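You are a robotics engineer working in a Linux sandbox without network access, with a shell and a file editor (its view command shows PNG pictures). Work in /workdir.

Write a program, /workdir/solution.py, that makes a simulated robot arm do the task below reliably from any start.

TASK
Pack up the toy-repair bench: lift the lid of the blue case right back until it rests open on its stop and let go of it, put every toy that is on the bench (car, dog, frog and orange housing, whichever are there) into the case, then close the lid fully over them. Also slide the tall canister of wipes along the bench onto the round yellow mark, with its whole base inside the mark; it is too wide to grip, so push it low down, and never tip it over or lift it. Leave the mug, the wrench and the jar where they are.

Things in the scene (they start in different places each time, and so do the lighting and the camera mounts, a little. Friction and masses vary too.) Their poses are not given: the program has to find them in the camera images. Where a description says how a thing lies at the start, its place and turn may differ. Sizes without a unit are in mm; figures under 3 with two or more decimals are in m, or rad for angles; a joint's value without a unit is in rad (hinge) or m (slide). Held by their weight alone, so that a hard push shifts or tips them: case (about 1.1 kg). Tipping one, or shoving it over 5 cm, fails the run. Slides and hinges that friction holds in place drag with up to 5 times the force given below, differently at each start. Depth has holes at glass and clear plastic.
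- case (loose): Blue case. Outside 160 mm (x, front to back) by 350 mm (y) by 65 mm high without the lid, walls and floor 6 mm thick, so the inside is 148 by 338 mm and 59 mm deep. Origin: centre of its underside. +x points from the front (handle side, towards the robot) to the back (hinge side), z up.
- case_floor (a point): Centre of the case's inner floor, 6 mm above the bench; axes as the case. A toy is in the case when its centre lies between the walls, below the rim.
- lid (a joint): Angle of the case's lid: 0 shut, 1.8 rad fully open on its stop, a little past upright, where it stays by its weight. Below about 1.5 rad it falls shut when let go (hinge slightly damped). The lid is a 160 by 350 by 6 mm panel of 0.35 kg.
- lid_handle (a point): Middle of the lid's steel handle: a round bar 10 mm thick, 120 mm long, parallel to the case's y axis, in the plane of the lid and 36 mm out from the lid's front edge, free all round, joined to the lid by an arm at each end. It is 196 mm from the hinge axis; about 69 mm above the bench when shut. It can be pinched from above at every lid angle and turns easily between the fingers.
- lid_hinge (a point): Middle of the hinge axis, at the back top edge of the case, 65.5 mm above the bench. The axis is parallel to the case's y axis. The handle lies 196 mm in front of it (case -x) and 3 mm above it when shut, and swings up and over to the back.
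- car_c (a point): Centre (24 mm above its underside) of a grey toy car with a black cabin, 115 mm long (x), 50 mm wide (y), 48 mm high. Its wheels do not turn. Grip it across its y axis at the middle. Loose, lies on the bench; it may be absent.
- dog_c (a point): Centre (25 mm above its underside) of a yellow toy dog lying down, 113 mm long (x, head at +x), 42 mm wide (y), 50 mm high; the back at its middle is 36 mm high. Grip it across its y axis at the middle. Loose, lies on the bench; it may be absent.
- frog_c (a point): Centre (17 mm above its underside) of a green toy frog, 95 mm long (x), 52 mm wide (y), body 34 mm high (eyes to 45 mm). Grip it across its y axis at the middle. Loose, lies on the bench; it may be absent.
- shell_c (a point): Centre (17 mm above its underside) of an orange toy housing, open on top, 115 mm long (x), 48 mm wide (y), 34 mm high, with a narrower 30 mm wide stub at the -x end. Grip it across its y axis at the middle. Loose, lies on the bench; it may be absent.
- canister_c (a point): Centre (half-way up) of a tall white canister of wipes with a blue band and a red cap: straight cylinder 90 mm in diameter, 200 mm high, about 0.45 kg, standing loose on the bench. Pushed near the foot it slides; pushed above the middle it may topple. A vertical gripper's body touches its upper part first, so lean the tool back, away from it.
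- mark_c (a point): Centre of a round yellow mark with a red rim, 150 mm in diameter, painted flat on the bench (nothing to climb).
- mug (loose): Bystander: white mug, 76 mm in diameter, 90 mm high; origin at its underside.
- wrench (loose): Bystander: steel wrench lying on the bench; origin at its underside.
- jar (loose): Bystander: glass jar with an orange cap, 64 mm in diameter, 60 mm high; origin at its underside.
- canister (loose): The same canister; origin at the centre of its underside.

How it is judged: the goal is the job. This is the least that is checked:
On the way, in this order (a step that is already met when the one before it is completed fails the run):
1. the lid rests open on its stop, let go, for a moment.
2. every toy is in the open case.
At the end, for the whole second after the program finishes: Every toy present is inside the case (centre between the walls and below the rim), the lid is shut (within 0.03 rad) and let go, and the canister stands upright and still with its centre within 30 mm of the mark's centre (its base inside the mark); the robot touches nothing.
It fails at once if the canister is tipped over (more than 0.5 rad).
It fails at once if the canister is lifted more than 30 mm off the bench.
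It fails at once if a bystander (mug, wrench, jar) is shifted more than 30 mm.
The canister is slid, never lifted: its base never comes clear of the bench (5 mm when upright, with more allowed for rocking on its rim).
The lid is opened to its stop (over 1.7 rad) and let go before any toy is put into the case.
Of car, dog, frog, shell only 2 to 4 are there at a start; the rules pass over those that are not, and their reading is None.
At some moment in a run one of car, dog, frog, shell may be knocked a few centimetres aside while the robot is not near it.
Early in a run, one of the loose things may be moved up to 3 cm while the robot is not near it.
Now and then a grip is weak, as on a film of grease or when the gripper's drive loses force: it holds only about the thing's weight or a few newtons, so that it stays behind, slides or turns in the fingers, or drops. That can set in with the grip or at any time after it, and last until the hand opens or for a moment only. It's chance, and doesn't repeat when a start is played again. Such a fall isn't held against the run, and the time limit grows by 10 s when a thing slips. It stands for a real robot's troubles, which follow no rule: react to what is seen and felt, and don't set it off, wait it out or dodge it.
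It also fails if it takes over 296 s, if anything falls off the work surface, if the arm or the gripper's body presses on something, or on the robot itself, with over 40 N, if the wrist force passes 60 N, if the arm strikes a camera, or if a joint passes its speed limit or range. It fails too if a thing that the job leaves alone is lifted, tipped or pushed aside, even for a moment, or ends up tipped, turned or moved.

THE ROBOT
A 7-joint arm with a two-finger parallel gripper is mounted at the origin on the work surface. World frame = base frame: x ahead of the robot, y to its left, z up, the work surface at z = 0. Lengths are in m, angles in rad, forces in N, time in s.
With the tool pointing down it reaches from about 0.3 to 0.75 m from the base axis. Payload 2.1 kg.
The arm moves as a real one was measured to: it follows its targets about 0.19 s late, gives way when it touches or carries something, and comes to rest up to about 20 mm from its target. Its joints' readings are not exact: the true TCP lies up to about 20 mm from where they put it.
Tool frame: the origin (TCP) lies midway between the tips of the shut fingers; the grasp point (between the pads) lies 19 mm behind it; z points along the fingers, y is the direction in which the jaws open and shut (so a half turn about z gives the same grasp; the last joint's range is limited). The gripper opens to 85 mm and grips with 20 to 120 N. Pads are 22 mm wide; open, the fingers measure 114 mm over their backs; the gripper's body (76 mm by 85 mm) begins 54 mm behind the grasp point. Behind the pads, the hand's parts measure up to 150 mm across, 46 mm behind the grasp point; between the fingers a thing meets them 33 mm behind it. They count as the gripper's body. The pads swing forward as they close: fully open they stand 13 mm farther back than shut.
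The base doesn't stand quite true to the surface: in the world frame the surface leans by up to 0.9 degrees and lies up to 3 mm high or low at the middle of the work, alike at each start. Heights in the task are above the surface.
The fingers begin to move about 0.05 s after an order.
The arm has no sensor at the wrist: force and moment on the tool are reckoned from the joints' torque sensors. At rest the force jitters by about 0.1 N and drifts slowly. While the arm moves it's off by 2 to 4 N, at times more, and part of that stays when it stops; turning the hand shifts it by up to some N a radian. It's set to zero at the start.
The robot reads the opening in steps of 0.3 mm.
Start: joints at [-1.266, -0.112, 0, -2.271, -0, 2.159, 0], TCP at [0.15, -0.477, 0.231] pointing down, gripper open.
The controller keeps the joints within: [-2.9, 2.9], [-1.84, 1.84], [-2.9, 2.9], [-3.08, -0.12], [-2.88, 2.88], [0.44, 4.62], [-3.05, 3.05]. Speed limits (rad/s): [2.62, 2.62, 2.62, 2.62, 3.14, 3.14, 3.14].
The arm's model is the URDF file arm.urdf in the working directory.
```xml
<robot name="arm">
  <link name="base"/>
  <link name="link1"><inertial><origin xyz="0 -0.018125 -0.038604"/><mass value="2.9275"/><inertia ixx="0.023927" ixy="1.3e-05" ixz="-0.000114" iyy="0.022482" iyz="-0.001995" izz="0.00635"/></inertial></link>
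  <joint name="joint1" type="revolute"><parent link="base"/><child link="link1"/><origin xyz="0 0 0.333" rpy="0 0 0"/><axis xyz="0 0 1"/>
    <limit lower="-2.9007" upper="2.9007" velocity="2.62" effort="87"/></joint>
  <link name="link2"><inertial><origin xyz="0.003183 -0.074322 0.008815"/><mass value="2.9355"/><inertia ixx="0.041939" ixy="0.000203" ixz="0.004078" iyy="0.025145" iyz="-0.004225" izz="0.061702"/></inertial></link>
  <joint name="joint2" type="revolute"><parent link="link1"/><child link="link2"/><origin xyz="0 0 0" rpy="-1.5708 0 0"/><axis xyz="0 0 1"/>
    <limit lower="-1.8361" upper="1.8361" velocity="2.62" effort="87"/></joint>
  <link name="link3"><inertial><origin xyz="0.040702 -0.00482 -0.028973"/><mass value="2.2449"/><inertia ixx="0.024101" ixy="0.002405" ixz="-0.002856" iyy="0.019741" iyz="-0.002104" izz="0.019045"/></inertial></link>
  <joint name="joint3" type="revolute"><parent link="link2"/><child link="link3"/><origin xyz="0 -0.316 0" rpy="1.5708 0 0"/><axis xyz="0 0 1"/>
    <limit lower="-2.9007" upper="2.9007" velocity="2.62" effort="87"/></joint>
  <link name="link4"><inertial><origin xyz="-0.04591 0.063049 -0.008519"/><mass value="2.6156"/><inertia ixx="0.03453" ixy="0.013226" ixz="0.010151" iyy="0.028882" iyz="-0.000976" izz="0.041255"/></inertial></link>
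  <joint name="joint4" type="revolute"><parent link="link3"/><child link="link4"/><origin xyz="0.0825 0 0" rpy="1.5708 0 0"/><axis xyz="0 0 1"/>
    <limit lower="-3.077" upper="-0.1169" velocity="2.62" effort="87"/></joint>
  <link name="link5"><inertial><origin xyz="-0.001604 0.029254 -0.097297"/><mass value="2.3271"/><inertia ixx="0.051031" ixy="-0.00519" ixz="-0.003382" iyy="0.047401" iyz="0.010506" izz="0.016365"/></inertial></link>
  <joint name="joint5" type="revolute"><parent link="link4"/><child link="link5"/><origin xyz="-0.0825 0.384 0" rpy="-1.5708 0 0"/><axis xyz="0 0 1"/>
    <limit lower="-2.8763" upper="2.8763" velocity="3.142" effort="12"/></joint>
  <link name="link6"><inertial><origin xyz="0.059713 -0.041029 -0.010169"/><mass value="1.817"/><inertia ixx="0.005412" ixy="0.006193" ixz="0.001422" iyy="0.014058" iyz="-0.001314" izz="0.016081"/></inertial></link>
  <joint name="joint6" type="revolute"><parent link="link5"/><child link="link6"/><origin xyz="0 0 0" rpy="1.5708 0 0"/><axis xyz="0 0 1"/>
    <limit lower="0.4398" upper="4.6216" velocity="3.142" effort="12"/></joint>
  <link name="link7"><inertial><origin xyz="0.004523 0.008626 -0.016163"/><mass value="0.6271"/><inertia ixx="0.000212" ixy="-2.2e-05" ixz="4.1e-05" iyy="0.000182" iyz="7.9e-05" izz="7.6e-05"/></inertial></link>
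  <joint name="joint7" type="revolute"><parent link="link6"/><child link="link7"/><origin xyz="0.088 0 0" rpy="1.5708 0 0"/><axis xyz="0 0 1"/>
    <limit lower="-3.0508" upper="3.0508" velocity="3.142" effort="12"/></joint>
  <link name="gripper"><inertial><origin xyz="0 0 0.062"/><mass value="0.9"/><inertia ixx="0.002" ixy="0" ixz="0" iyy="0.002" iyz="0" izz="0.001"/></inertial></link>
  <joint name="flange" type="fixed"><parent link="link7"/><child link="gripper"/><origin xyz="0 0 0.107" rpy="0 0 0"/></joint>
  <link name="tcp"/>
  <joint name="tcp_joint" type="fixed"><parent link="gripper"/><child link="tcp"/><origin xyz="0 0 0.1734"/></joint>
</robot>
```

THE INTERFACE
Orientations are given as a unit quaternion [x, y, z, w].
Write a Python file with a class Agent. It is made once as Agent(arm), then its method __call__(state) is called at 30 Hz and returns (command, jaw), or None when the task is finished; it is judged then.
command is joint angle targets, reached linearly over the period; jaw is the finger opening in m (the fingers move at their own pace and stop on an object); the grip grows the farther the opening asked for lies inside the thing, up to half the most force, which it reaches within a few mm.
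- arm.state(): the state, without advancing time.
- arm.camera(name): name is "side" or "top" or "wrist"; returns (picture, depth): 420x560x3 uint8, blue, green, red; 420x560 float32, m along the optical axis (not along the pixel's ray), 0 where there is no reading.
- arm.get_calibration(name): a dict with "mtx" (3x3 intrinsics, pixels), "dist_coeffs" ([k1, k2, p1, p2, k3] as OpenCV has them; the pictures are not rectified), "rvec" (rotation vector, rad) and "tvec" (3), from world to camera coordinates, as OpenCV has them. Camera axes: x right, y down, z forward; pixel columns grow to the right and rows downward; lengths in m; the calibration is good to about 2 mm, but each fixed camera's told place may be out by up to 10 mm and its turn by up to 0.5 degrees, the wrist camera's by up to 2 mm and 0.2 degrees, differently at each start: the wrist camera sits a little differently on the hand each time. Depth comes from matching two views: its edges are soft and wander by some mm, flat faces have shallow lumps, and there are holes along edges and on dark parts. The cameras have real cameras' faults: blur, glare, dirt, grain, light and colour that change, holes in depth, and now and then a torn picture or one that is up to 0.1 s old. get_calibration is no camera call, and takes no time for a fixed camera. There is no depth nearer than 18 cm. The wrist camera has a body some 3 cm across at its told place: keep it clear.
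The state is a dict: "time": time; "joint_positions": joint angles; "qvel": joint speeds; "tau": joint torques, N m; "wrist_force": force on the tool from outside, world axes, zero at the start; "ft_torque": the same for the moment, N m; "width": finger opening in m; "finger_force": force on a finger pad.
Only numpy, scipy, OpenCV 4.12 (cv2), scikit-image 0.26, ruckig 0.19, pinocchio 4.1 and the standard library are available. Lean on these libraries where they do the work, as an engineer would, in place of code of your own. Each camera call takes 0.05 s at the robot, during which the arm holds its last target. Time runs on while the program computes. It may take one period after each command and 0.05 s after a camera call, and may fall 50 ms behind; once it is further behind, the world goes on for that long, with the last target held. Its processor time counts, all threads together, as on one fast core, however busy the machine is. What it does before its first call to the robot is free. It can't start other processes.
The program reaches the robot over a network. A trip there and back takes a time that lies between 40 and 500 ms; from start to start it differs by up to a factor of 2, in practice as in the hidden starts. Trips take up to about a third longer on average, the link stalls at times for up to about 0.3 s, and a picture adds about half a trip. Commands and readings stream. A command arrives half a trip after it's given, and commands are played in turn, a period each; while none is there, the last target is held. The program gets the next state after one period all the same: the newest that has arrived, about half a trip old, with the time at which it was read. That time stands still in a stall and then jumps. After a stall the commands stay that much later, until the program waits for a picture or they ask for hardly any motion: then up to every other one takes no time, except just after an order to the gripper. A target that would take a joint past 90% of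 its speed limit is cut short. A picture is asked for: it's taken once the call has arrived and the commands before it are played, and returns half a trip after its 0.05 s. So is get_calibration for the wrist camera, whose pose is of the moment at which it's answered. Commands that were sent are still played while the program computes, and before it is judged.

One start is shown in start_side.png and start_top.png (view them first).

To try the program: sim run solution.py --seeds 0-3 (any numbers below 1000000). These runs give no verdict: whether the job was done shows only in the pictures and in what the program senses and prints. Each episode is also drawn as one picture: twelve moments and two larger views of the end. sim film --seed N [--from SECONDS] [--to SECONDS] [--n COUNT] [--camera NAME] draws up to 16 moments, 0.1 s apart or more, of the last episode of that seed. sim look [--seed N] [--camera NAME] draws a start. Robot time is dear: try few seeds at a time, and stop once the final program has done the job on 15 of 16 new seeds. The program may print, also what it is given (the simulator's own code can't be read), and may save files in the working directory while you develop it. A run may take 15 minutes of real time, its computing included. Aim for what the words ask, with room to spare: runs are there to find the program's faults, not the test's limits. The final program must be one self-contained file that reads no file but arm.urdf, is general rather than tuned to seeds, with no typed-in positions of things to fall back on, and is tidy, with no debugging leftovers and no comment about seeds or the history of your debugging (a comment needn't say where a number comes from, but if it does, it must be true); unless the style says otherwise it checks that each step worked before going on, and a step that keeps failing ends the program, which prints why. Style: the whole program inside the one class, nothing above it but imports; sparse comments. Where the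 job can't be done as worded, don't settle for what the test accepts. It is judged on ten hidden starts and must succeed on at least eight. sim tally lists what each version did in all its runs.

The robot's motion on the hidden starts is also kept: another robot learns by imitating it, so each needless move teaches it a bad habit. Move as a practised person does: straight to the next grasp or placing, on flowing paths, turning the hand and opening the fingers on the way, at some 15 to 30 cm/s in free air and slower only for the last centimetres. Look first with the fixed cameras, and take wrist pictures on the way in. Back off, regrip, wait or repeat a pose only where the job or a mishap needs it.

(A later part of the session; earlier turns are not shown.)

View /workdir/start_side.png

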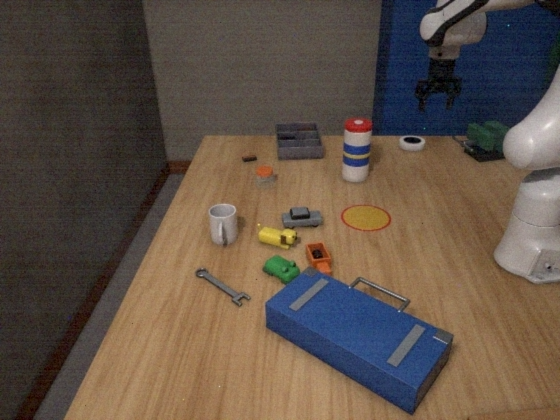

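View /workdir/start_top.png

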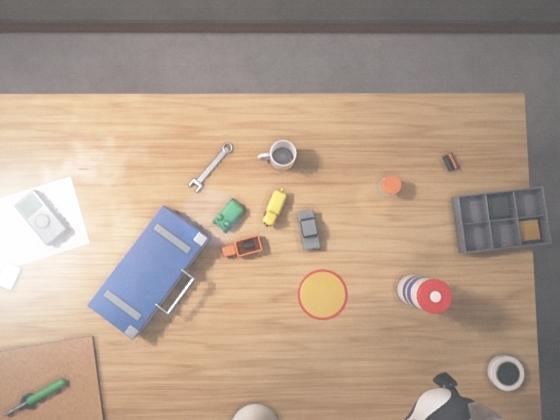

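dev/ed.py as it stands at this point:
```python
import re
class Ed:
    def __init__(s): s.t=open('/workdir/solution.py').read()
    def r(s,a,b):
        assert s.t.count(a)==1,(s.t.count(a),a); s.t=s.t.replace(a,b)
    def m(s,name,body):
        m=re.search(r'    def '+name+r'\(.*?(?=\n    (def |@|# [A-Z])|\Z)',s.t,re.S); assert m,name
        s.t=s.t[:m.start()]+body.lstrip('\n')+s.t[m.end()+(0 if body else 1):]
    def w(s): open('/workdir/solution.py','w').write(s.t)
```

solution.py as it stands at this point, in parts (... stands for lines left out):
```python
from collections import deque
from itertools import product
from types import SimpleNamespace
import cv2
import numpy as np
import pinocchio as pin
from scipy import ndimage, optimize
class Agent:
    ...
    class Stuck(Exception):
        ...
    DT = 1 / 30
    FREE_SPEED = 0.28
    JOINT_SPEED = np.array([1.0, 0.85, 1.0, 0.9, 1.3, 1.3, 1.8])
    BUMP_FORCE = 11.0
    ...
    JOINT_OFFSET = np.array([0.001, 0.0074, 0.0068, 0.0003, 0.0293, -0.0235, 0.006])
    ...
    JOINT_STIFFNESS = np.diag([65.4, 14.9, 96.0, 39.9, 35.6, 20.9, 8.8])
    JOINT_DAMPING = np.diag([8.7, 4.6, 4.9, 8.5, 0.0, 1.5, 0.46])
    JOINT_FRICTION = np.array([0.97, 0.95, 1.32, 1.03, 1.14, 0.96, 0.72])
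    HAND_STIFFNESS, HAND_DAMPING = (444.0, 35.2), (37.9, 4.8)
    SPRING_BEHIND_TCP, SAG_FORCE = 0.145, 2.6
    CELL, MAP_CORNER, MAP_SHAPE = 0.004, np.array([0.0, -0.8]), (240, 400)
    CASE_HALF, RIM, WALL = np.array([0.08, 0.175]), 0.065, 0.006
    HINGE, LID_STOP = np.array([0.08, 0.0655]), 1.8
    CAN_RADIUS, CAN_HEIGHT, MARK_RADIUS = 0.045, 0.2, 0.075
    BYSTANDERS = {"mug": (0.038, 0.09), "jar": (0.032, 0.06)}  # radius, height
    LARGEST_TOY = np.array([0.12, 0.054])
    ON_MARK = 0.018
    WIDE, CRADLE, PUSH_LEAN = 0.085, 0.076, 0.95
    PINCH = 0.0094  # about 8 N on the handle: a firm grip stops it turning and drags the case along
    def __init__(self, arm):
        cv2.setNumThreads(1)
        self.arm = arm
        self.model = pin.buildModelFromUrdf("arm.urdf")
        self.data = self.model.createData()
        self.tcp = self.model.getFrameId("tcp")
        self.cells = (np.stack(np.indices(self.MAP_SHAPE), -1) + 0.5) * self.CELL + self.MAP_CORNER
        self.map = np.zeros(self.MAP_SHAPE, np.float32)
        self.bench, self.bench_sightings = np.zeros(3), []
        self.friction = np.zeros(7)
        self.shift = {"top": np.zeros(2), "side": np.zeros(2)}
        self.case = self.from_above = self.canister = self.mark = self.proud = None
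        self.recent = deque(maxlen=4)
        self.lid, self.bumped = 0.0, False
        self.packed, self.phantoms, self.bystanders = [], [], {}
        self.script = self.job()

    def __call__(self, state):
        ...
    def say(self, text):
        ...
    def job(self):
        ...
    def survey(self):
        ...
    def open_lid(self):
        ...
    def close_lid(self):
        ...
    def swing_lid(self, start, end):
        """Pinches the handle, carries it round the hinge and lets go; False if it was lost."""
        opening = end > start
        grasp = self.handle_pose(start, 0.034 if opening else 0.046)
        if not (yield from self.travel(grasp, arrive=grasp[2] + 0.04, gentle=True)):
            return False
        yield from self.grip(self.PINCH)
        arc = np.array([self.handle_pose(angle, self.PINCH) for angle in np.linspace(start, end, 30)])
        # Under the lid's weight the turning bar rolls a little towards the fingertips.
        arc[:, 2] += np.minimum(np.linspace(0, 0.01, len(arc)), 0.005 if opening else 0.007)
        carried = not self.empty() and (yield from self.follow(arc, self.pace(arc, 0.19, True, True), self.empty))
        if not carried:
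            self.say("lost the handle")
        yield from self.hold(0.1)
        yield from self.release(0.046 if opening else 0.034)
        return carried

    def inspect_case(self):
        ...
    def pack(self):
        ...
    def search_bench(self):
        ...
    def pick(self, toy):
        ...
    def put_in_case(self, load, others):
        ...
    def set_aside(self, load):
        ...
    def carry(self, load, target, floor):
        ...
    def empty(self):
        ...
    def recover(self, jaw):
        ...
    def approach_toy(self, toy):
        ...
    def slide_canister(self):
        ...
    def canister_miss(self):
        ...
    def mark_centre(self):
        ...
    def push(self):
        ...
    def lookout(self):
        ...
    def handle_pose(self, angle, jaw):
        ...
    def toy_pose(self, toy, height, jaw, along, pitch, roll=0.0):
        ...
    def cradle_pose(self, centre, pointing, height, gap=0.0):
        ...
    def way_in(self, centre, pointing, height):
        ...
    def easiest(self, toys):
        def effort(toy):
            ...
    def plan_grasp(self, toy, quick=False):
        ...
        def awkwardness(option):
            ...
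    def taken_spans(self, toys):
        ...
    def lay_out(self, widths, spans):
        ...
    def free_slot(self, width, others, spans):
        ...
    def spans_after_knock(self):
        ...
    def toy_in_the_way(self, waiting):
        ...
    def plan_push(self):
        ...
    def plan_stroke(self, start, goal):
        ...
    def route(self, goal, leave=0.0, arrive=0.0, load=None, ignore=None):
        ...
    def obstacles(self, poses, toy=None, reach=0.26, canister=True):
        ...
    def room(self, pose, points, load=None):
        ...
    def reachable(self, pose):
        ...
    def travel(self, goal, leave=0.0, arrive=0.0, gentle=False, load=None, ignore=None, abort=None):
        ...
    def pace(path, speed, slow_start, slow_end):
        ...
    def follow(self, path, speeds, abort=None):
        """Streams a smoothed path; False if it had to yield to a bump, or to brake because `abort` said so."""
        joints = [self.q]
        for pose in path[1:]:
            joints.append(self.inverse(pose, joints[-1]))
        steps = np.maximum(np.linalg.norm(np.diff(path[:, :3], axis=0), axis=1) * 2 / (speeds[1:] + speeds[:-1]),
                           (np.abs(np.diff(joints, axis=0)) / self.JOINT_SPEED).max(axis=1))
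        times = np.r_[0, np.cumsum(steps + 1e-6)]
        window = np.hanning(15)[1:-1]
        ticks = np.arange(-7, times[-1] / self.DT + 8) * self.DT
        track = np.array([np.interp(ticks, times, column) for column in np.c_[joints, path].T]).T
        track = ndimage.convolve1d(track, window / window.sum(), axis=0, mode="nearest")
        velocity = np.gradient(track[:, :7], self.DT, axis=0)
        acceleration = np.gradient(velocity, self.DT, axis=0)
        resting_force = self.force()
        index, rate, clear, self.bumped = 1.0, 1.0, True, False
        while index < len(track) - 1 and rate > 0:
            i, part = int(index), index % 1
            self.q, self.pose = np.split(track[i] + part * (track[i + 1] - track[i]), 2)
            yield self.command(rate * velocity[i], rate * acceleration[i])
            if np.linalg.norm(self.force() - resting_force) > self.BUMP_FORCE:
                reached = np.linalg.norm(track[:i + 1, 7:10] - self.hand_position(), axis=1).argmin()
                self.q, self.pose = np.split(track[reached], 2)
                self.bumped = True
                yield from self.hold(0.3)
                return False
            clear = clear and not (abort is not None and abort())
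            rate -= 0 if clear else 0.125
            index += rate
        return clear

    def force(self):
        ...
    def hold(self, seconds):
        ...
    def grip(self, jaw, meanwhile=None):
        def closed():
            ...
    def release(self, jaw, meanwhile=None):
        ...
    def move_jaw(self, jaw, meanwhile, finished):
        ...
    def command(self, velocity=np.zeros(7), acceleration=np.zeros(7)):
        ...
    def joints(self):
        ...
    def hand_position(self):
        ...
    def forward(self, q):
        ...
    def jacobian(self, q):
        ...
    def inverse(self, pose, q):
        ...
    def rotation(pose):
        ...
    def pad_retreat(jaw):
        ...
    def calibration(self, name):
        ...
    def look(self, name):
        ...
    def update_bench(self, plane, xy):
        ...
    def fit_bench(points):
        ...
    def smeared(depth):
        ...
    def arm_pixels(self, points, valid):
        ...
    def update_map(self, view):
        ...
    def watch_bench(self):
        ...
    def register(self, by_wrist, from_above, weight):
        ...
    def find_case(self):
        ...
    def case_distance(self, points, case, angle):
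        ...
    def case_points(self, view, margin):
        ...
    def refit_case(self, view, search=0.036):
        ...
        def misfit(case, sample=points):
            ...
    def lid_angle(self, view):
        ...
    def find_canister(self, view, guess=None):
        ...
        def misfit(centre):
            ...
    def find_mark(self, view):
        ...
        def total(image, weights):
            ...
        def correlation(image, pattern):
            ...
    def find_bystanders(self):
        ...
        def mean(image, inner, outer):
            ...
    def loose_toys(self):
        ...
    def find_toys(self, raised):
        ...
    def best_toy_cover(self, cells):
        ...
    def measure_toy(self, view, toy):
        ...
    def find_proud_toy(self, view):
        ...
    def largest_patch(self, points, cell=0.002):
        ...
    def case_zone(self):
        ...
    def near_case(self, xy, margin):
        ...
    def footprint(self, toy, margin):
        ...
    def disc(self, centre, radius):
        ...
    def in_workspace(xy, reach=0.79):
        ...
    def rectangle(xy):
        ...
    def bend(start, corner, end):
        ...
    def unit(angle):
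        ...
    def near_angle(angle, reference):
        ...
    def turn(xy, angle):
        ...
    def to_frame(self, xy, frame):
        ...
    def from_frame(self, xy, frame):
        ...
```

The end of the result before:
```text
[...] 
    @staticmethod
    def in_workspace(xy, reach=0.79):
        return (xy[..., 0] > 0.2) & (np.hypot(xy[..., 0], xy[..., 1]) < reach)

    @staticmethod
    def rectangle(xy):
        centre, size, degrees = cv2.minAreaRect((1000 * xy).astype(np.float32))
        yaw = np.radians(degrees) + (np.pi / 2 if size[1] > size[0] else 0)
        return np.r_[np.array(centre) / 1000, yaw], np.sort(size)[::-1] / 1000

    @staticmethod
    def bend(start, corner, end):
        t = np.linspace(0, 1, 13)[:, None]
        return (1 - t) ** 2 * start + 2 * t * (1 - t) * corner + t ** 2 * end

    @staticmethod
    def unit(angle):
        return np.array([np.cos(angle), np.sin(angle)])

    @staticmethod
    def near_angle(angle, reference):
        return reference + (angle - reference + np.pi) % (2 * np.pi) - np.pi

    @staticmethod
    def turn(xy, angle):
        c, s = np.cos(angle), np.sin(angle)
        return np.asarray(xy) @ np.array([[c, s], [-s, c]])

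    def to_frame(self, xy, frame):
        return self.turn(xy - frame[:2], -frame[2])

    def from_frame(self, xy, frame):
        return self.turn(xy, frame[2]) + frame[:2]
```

```bash
cd /workdir/dev; python3 - <<'E'
from ed import *
e=Ed()
e.r("0.005 if opening else 0.007)","0.0065)")
e.r('''            if np.linalg.norm(self.force() - resting_force) > self.BUMP_FORCE:''','''            change = self.force() - drift
            drift = drift + 0.02 * change
            if np.linalg.norm(change) > self.BUMP_FORCE:''')
e.r("resting_force = self.force()","drift = self.force()")
e.r("        self.recent = deque(maxlen=4)\n","        self.state = self.q = self.pose = self.cameras = self.mount = self.toy_count = None\n        self.recent = deque(maxlen=4)\n")
e.w()
E
sed -n 320,660p ../solution.py; awk 'length>121' ../solution.py
```

```bash
cd /workdir; sim run solution.py --seeds 100-103
```

```text

    def approach_toy(self, toy):
        """Hovers over a toy and measures it with the wrist camera; None if it is not there."""
        for attempt in range(3):
            grasp = self.plan_grasp(toy)
            hover = grasp.pose.copy()
            hover[2], hover[6] = 0.15 + toy.base, self.WIDE
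            hover[:2] += max(0.012 - 0.14 * grasp.pitch, 0) * self.unit(hover[3])
            while self.room(hover, self.obstacles(hover[None])) < 0.012 and hover[2] < 0.3:
                hover[2] += 0.03
            yield from self.travel(hover, leave=max(self.pose[2], 0.085))
            yield from self.hold(0.15)
            view = self.look("wrist")
            self.update_map(view)
            if not self.near_case(toy.pose[:2], 0.0):
                nearest = min(self.loose_toys(), default=None, key=lambda t: np.hypot(*(t.pose - toy.pose)[:2]))
                if nearest is None or np.hypot(*(nearest.pose - toy.pose)[:2]) > 0.08:
                    self.say("no toy here")
                    self.phantoms.append(toy.pose[:2])
                    return None
            else:
                nearest = toy
            seen = self.measure_toy(view, nearest) or nearest
            self.register(seen.pose, toy.pose, 0.5 * (attempt == 0 and seen.base == 0))
            moved, toy = np.hypot(*(seen.pose - toy.pose)[:2]), seen
            if moved < 0.025:
                break
        return toy

    def slide_canister(self):
        self.watch_bench()
        self.find_mark(self.from_above)
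        if self.mark is None:
            raise self.Stuck("cannot see the mark")
        for _ in range(4):
            if self.canister_miss() > self.ON_MARK:
                yield from self.push()
            sightings = (self.find_canister(self.look(name), self.canister) for name in ("wrist", "top", "side"))
            seen = next((centre for centre in sightings if centre is not None), None)
            if seen is None:
                raise self.Stuck("cannot see the canister standing")
            self.canister = seen
            self.say(f"canister {1000 * self.canister_miss():.0f} mm from the mark's centre")
            if self.canister_miss() <= self.ON_MARK:
                return
        raise self.Stuck("cannot get the canister onto the mark")

    def canister_miss(self):
        return np.inf if self.mark is None else np.hypot(*(self.canister - self.mark_centre()))

    def mark_centre(self):
        return self.mark.centre + self.shift["top"]

    def push(self):
        """Cradles the canister's foot between the fingertips and slides it to the mark."""
        pointing = self.unit(self.plan_push()[0, 3] + np.pi)
        hover = self.cradle_pose(self.canister, pointing, 0.29, 0.04)
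        hover[4:6] *= 0.35 / self.PUSH_LEAN
        yield from self.travel(hover, leave=max(self.pose[2] + 0.02, 0.09))
        yield from self.hold(0.15)
        view = self.look("wrist")
        self.update_map(view)
        seen = self.find_canister(view, self.canister)
        if seen is not None:
            self.register(seen, self.canister, 1.0)
            self.canister = seen
        self.find_mark(view)
        stroke = self.plan_push()
        pointing = self.unit(stroke[0, 3] + np.pi)
        high, low = self.way_in(self.canister, pointing, stroke[0, 2])
        descent = np.vstack([self.route(high), self.bend(high, low, stroke[0])])
        speeds = np.r_[self.pace(descent, self.FREE_SPEED, False, True), self.pace(stroke, 0.1, True, True)]
        if not (yield from self.follow(np.vstack([descent, stroke]), speeds)):
            self.say("the push met something")
        pointing = self.unit(self.pose[3] + np.pi)
        self.map[self.disc(self.canister, self.CAN_RADIUS + 0.02)] = 0
        self.canister = self.pose[:2] - self.cradle_pose(np.zeros(2), pointing, 0)[:2]
        yield from self.release(self.WIDE)
        high, low = self.way_in(self.canister, pointing, self.pose[2])
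        way_out = self.bend(self.pose, low, high)
        way_out[:, 6] = self.WIDE
        yield from self.follow(way_out, self.pace(way_out, 0.2, True, False))
        yield from self.hold(0.15)

    # Hand poses

    def lookout(self):
        return np.r_[self.case[:2], 0.28, self.case[2], 0, 0, self.WIDE]

    def handle_pose(self, angle, jaw):
        along, up = self.HINGE + self.turn([-0.196, 0.003], -angle)
        lean = 0.25 * angle / self.LID_STOP
        xy = self.from_frame([along + 0.018 * np.sin(lean), 0], self.case)
        return np.r_[xy, up - 0.018 * np.cos(lean), self.case[2] - np.pi / 2, lean * self.unit(self.case[2]), jaw]

    def toy_pose(self, toy, height, jaw, along, pitch, roll=0.0):
        xy = self.from_frame([along + 0.01 * pitch, 0.01 * roll], toy)
        return np.r_[xy, height, toy[2], self.turn([pitch, roll], toy[2]), jaw]

    def cradle_pose(self, centre, pointing, height, gap=0.0):
        tips_ahead = 0.011 * np.cos(self.PUSH_LEAN) - self.pad_retreat(self.CRADLE) * np.sin(self.PUSH_LEAN)
        behind = np.sqrt(self.CAN_RADIUS ** 2 - self.CRADLE ** 2 / 4) + tips_ahead + gap
        xy = centre - behind * pointing
        yaw = self.near_angle(np.arctan2(-pointing[1], -pointing[0]), np.arctan2(xy[1], xy[0]))
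        return np.r_[xy, height, yaw, self.PUSH_LEAN * pointing, self.CRADLE]

    def way_in(self, centre, pointing, height):
        """The poses above and behind the cradle by which the hand enters and leaves it."""
        return [self.cradle_pose(centre, pointing, height + rise, gap) for rise, gap in ((0.1, 0.04), (0.0, 0.025))]

    # Planning

    def easiest(self, toys):
        def effort(toy):
            grasp = self.plan_grasp(toy, quick=True)
            return np.hypot(*(toy.pose - self.case)[:2]) + 50 * max(0.012 - grasp.room, 0)

        return min(toys, key=effort, default=None)

    def plan_grasp(self, toy, quick=False):
        """The plainest grasp across the toy that leaves room all round, or else the roomiest."""
        bearing = np.arctan2(toy.pose[1], toy.pose[0])
        yaws = [self.near_angle(toy.pose[2] + flip, bearing) for flip in (0, np.pi)]
        alongs = [along for along in (0, 0.009, -0.009, -0.02, -0.032) if -along < toy.size[0] / 2 - 0.018]
        twists = [[0]] * 3 if quick else [alongs, (0, 0.2, 0.4), (0, 0.14, -0.14, 0.28, -0.28)]
        options = product([yaw for yaw in yaws if abs(yaw - bearing) < 2.7], (0.028, 0.016), *twists)

        def awkwardness(option):
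            yaw, slack, along, pitch, roll = option
            turning = abs(yaw - self.pose[3]) + abs(yaw - self.case[2])
            return 0.25 * turning + 0.05 * abs(yaw - bearing) - 30 * slack + 50 * abs(along) + 3 * pitch + 9 * abs(roll)

        points = self.obstacles(np.r_[toy.pose[:2], 0][None], toy, reach=0.19)
        best = SimpleNamespace(score=-np.inf)
        for option in sorted(options, key=awkwardness):
            yaw, slack, along, pitch, roll = option
            height = toy.base + 0.013 + 0.008 * pitch + 0.02 * abs(roll)
            jaw = min(toy.size[1] + slack, self.WIDE)
            pose = self.toy_pose(np.r_[toy.pose[:2], yaw], height, jaw, along, pitch, roll)
            room = self.room(pose, points) if self.reachable(pose) else -1.0
            score = min(room, 0.013) - 0.002 * awkwardness(option)
            if score > best.score:
                best = SimpleNamespace(pose=pose, along=along, pitch=pitch, room=room, score=score)
            if 0.013 - 0.002 * awkwardness(option) <= best.score:
                break
        return best

    def taken_spans(self, toys):
        spans = []
        for toy in toys:
            middle = self.to_frame(toy.pose[:2], self.case)[1]
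            half = np.abs(self.unit(toy.pose[2] - self.case[2]))[::-1] @ np.minimum(toy.size, self.LARGEST_TOY) / 2
            spans.append((middle - half, middle + half))
        return spans

    def lay_out(self, widths, spans):
        """Where along the case the first of these toys goes so that all fit; None if they do not."""
        for gap in (0.04, 0.03, 0.024, 0.02, 0.017, 0.014, 0.011):
            taken, places = list(spans), []
            for width in widths:
                limit = self.CASE_HALF[1] - self.WALL - width / 2 - max(0.038, 1.6 * gap + 0.008)
                free = [y for y in np.arange(limit, -limit, -0.001)
                        if all(y - width / 2 - gap > high or y + width / 2 + gap < low for low, high in taken)]
                if not free:
                    break
                places.append(free[0])
                taken.append((free[0] - width / 2, free[0] + width / 2))
            else:
                return places[0]
        return None

    def free_slot(self, width, others, spans):
        places = (self.lay_out([width] + [0.05] * count, spans) for count in range(others, -1, -1))
        return next((place for place in places if place is not None), None)

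    def spans_after_knock(self):
        """The taken stretches of the case as seen from above, if something lies where nothing was put."""
        points, local = self.case_points(self.from_above, 0.0)
        strip = (np.abs(local[:, 0] - 0.008) < 0.035) & (np.abs(local[:, 1]) < 0.14)
        edges = np.arange(-0.14, 0.141, 0.005)
        count = np.histogram(local[strip, 1], edges)[0]
        taken = np.histogram(local[strip & (points[:, 2] > 0.018), 1], edges)[0] > np.maximum(0.3 * count, 4)
        known = np.zeros(len(taken), bool)
        for low, high in self.taken_spans(self.packed):
            known |= (edges[1:] > low - 0.004) & (edges[:-1] < high + 0.004)
        if not self.packed or np.sum(taken & ~known) < 2:
            return None
        self.say("a toy in the case has been knocked aside")
        taken = ndimage.binary_closing(np.pad(taken | known & (count < 8), 3), np.ones(4))[3:-3]
        return [(edges[run.start], edges[run.stop]) for run, in ndimage.find_objects(ndimage.label(taken)[0])]

    def toy_in_the_way(self, waiting):
        """A toy in the case that has to be laid anew to make room for the others, if any."""
        if not waiting or self.lay_out([0.05] * waiting, self.taken_spans(self.packed)) is not None:
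            return None
        for toy in sorted(self.packed, key=lambda t: -np.ptp(self.taken_spans([t]))):
            rest = self.taken_spans([other for other in self.packed if other is not toy])
            if self.lay_out([0.05] * (waiting + 1), rest) is not None:
                return SimpleNamespace(pose=toy.pose, size=toy.size, base=self.WALL)
        return None

    def plan_push(self):
        """A stroke to the mark, or failing that to a place beside it from which a second one will do."""
        mark = self.mark_centre()
        sideways = self.unit(np.arctan2(mark[1], mark[0]) + np.pi / 2)
        for offset in (0, 0.06, -0.06, 0.11, -0.11):
            stroke = self.plan_stroke(self.canister, mark + offset * sideways)
            if stroke is not None:
                return stroke
        raise self.Stuck("there is no clear way to push the canister")

    def plan_stroke(self, start, goal):
        """Hand poses for the straightest push that is in reach and clear of things, or None.

        Far out the hand cannot stand squarely behind the canister, so it may point up to
        45 degrees off the direction of travel (the cradle holds to 57), and the stroke may curve.
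        """
        heading = np.arctan2(*(goal - start)[::-1])
        points = self.obstacles(np.c_[[start, goal], [0, 0]], reach=0.36, canister=False)
        options = product(np.radians(np.arange(-56, 57, 8)), np.radians(np.arange(-45, 46, 7.5)), (0.025, 0.045))
        part = np.linspace(0, 1, 19)
        best, best_room = None, 0.004
        for curve, skew, height in sorted(options, key=lambda o: 1.3 * o[0] ** 2 + o[1] ** 2 + 15 * o[2]):
            angles = heading + skew + curve * (2 * part - 1)
            entry = self.way_in(start, self.unit(angles[0]), height)
            if not all(map(self.reachable, entry)):
                continue
            chords = np.hypot(*(goal - start)) * part * np.sinc(curve * part / np.pi) / np.sinc(curve / np.pi)
            centres = start + (chords * self.unit(heading + curve * (part - 1))).T
            stroke = np.array([self.cradle_pose(c, self.unit(a), height) for c, a in zip(centres, angles)])
            ends = (*entry, *self.way_in(goal, self.unit(angles[-1]), height))
            if not all(map(self.reachable, (*ends, *stroke[::3]))):
                continue
            passing = np.linalg.norm(points[:, None, :2] - centres[None, 3::3], axis=2).min(initial=1) - self.CAN_RADIUS
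            room = min(passing, *(self.room(pose, points) for pose in (*ends, *stroke[::3])))
            if room > 0.02:
                return stroke
            if room > best_room:
                best, best_room = stroke, room
        return best

    def route(self, goal, leave=0.0, arrive=0.0, load=None, ignore=None):
        """The lowest clear arch to the goal, upright below the heights `leave` and `arrive`."""
        first, last = self.pose.copy(), goal.copy()
        first[2], last[2] = max(first[2], leave), max(last[2], arrive)
        points = self.obstacles(np.linspace(first, last, 5), ignore, reach=0.3)
        at_ends = [self.room(pose, points, load) for pose in (first, last)]
        distance = np.hypot(*(last - first)[:2])
        best, best_spare = None, -np.inf
        for rise, inward in ((0, 0), (1, 0), (2, 0), (1, 0.07), (3, 0), (2, 0.07), (2, 0.14), (4, 0), (4, 0.1), (6, 0)):
            corners = np.array([first, last])
            for corner, end in zip(corners, (self.pose, goal)):
                corner[2] += min(0.15 * distance, 0.05) * (corner[2] > end[2] + 1e-3)
            if rise:
                corners[:, 2] = np.maximum(corners[:, 2], corners[:, 2].min() + 0.045 * rise)
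            middle = corners.mean(axis=0)
            middle[:2] *= max(1 - inward / np.hypot(*middle[:2]), 0.36 / np.hypot(*middle[:2]))
            corners[:, :2] += 0.5 * (middle[:2] - corners[:, :2].mean(axis=0))
            arch = np.vstack([self.bend(first, corners[0], middle), self.bend(middle, corners[1], last)])
            spare = np.inf
            for pose in arch[2::2]:
                wanted = min(0.025, *(room - 0.003 + 0.1 * np.hypot(*(pose - end)[:2])
                                      for room, end in zip(at_ends, (first, last))))
                spare = min(spare, self.room(pose, points, load) - wanted if self.reachable(pose) else -1.0)
                if spare < min(best_spare, 0):
                    break
            if spare - 0.001 * rise > best_spare:
                best, best_spare = arch, spare - 0.001 * rise
            if spare >= -0.002:
                break
        if best_spare < -0.024:
            raise self.Stuck("there is no clear way for the hand")
        return np.vstack([np.linspace(self.pose, first, 6), best, np.linspace(last, goal, 8)])

    def obstacles(self, poses, toy=None, reach=0.26, canister=True):
        """Points on the tops and sides of the things near these hand poses."""
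        height = self.map.copy()
        if toy is not None:
            height[self.footprint(toy, 0.007)] = 0
        local = self.to_frame(self.cells, self.case)
        edge = (np.abs(local) - self.CASE_HALF).max(axis=-1)
        behind = local[..., 0] - self.HINGE[0]
        if self.lid:
            height[self.case_zone() & ((behind > -0.012) | (np.abs(edge + 0.003) < 0.009))] = 0
            height[np.abs(edge + 0.003) < 0.003] = self.RIM
            lid = (behind > -0.003) & (behind < 0.052) & (np.abs(local[..., 1]) < self.CASE_HALF[1])
            top = np.where(np.abs(local[..., 1]) < 0.065, 0.262, 0.222)
            height[lid] = np.minimum(self.RIM + 0.012 + behind * 4.3, top)[lid]
        else:
            height[self.case_zone() & (behind > 0)] = 0
            height[self.case_zone() & (edge < 0.012)] = 0
            height[edge < 0] = self.RIM + self.WALL
        height[self.disc(self.canister, self.CAN_RADIUS + (0.016 if canister else 0.04)) | ((height > 0.11) & (edge > 0.08))] = 0
        for name, centre in self.bystanders.items():
            radius, top = self.BYSTANDERS[name]
            height[self.disc(centre, radius + 0.004)] = top
        if canister:
            height[self.disc(self.canister, self.CAN_RADIUS + 0.001)] = self.CAN_HEIGHT
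        rows, columns = np.nonzero(height)
        xy, top = self.cells[rows, columns], height[rows, columns]
        foot = cv2.erode(height, np.ones((3, 3)))[rows, columns]
        near = np.min([np.hypot(*(xy - pose[:2]).T) for pose in poses], axis=0) < reach
        near &= (top - foot > 0.012) | ((rows % 2 == 0) & (columns % 2 == 0))
        drops = np.arange(0, 0.21, 0.016)
        which, level = np.nonzero(near[:, None] & (top[:, None] - drops >= foot[:, None]))
        return np.c_[xy[which], top[which] - drops[level]].astype(np.float32)

    def room(self, pose, points, load=None):
        """Least distance from the points to the hand and the toy it holds."""
        gap, tip = pose[6] / 2, self.pad_retreat(pose[6])
        if load is not None:
            gap, tip = load.width / 2, self.pad_retreat(load.width)
        boxes = [(-0.02, 0.02, -max(gap + 0.028, 0.064), max(gap + 0.028, 0.064), tip + 0.055, 0.125),
                 (-0.038, 0.038, -0.043, 0.043, 0.073, 0.173), (-0.045, 0.045, -0.045, 0.045, 0.165, 0.23),
                 (0.0, 0.08, 0.0, 0.08, 0.173, 0.23), (-0.065, 0.065, -0.065, 0.065, 0.225, 0.36),
                 (-0.095, -0.055, -0.02, 0.02, 0.123, 0.163)]
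        for half, thickness, front, back in ((0.011, 0.009, 0, 0.02), (0.014, 0.015, 0.02, 0.04), (0.02, 0.033, 0.04, 0.06)):
            boxes += [(-half, half, low, low + thickness, tip + front, tip + back) for low in (gap, -gap - thickness)]
        if load is not None:
            length, width = load.size / 2
            droop = load.below + load.pitch * length + 0.006
            boxes.append((-length - load.along, length - load.along, -width, width, -droop, 0.035))
        boxes = np.array(boxes, np.float32).reshape(-1, 3, 2)
        local = (points - pose[:3].astype(np.float32)) @ (self.rotation(pose) * [1, 1, -1]).astype(np.float32)
        local = local[(np.abs(local[:, 0]) < 0.13) & (np.abs(local[:, 1]) < 0.12) & (local[:, 2] > -0.085)]
        if not len(local):
            return 0.035
        outside = np.maximum(boxes[:, :, :1] - local.T, local.T - boxes[:, :, 1:])
        distance = np.linalg.norm(np.maximum(outside, 0), axis=1) + np.minimum(outside.max(axis=1), 0)
        return min(float(distance.min()), 0.035)

    def reachable(self, pose):
        axis = self.rotation(pose)[:, 2]
        wrist = pose[:3] - 0.2804 * axis - [0, 0, 0.333]
        along = wrist @ axis
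        return np.hypot(along, np.linalg.norm(wrist - along * axis) - 0.088) < 0.708

    # Motion

    def travel(self, goal, leave=0.0, arrive=0.0, gentle=False, load=None, ignore=None, abort=None):
        path = self.route(goal, leave, arrive, load, ignore)
        height[self.disc(self.canister, self.CAN_RADIUS + (0.016 if canister else 0.04)) | ((height > 0.11) & (edge > 0.08))] = 0
        for half, thickness, front, back in ((0.011, 0.009, 0, 0.02), (0.014, 0.015, 0.02, 0.04), (0.02, 0.033, 0.04, 0.06)):
```

```text
seed 100: ran (42.93 s, 0.88 s of it while the program computed)
  peaks (forces smoothed over 0.04 s; joint_speed as a share of its limit): {'wrist_N': 9.46, 'joint_speed': 0.59}
  printed:
      0.7 s  2 toys on the bench
     11.1 s  lid open
     18.0 s  toy packed
     25.7 s  toy packed
     27.9 s  2 toys in the case, none in sight on the bench
     33.5 s  lid down, at 0.000 rad
     41.6 s  canister 8 mm from the mark's centre
     41.6 s  done
seed 101: ran (46.9 s, 0.85 s of it while the program computed)
  peaks (forces smoothed over 0.04 s; joint_speed as a share of its limit): {'wrist_N': 10.95, 'joint_speed': 0.59}
  printed:
      0.5 s  2 toys on the bench
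     11.1 s  lid open
     18.2 s  toy packed
     27.4 s  toy packed
     29.6 s  2 toys in the case, none in sight on the bench
     35.2 s  lid down, at 0.000 rad
     45.6 s  canister 7 mm from the mark's centre
     45.6 s  done
seed 102: ran (69.93 s, 1.23 s of it while the program computed)
  peaks (forces smoothed over 0.04 s; joint_speed as a share of its limit): {'wrist_N': 11.04, 'joint_speed': 0.59}
  printed:
      0.5 s  4 toys on the bench
     11.6 s  lid open
     18.9 s  toy packed
     27.2 s  toy packed
     32.0 s  a toy in the case has been knocked aside
     35.5 s  toy packed
     46.6 s  toy packed
     48.7 s  a toy is missing
     51.7 s  0 toys in the case, none in sight on the bench
     58.7 s  lid down, at 0.000 rad
     68.6 s  canister 5 mm from the mark's centre
     68.6 s  done
seed 103: ran (54.67 s, 1.01 s of it while the program computed)
  peaks (forces smoothed over 0.04 s; joint_speed as a share of its limit): {'wrist_N': 14.36, 'joint_speed': 0.59}
  printed:
      0.5 s  3 toys on the bench
     11.2 s  lid open
     18.1 s  toy packed
     26.3 s  toy packed
     31.2 s  a toy in the case has been knocked aside
     34.8 s  toy packed
     36.9 s  3 toys in the case, none in sight on the bench
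     42.7 s  lid down, at 0.000 rad
     53.3 s  canister 8 mm from the mark's centre
     53.3 s  done
seed 100 drawn, picture: /workdir/pics/film_38_100.png
seed 101 drawn, picture: /workdir/pics/film_38_101.png
seed 102 drawn, picture: /workdir/pics/film_38_102.png
seed 103 drawn, picture: /workdir/pics/film_38_103.png
4 run
```

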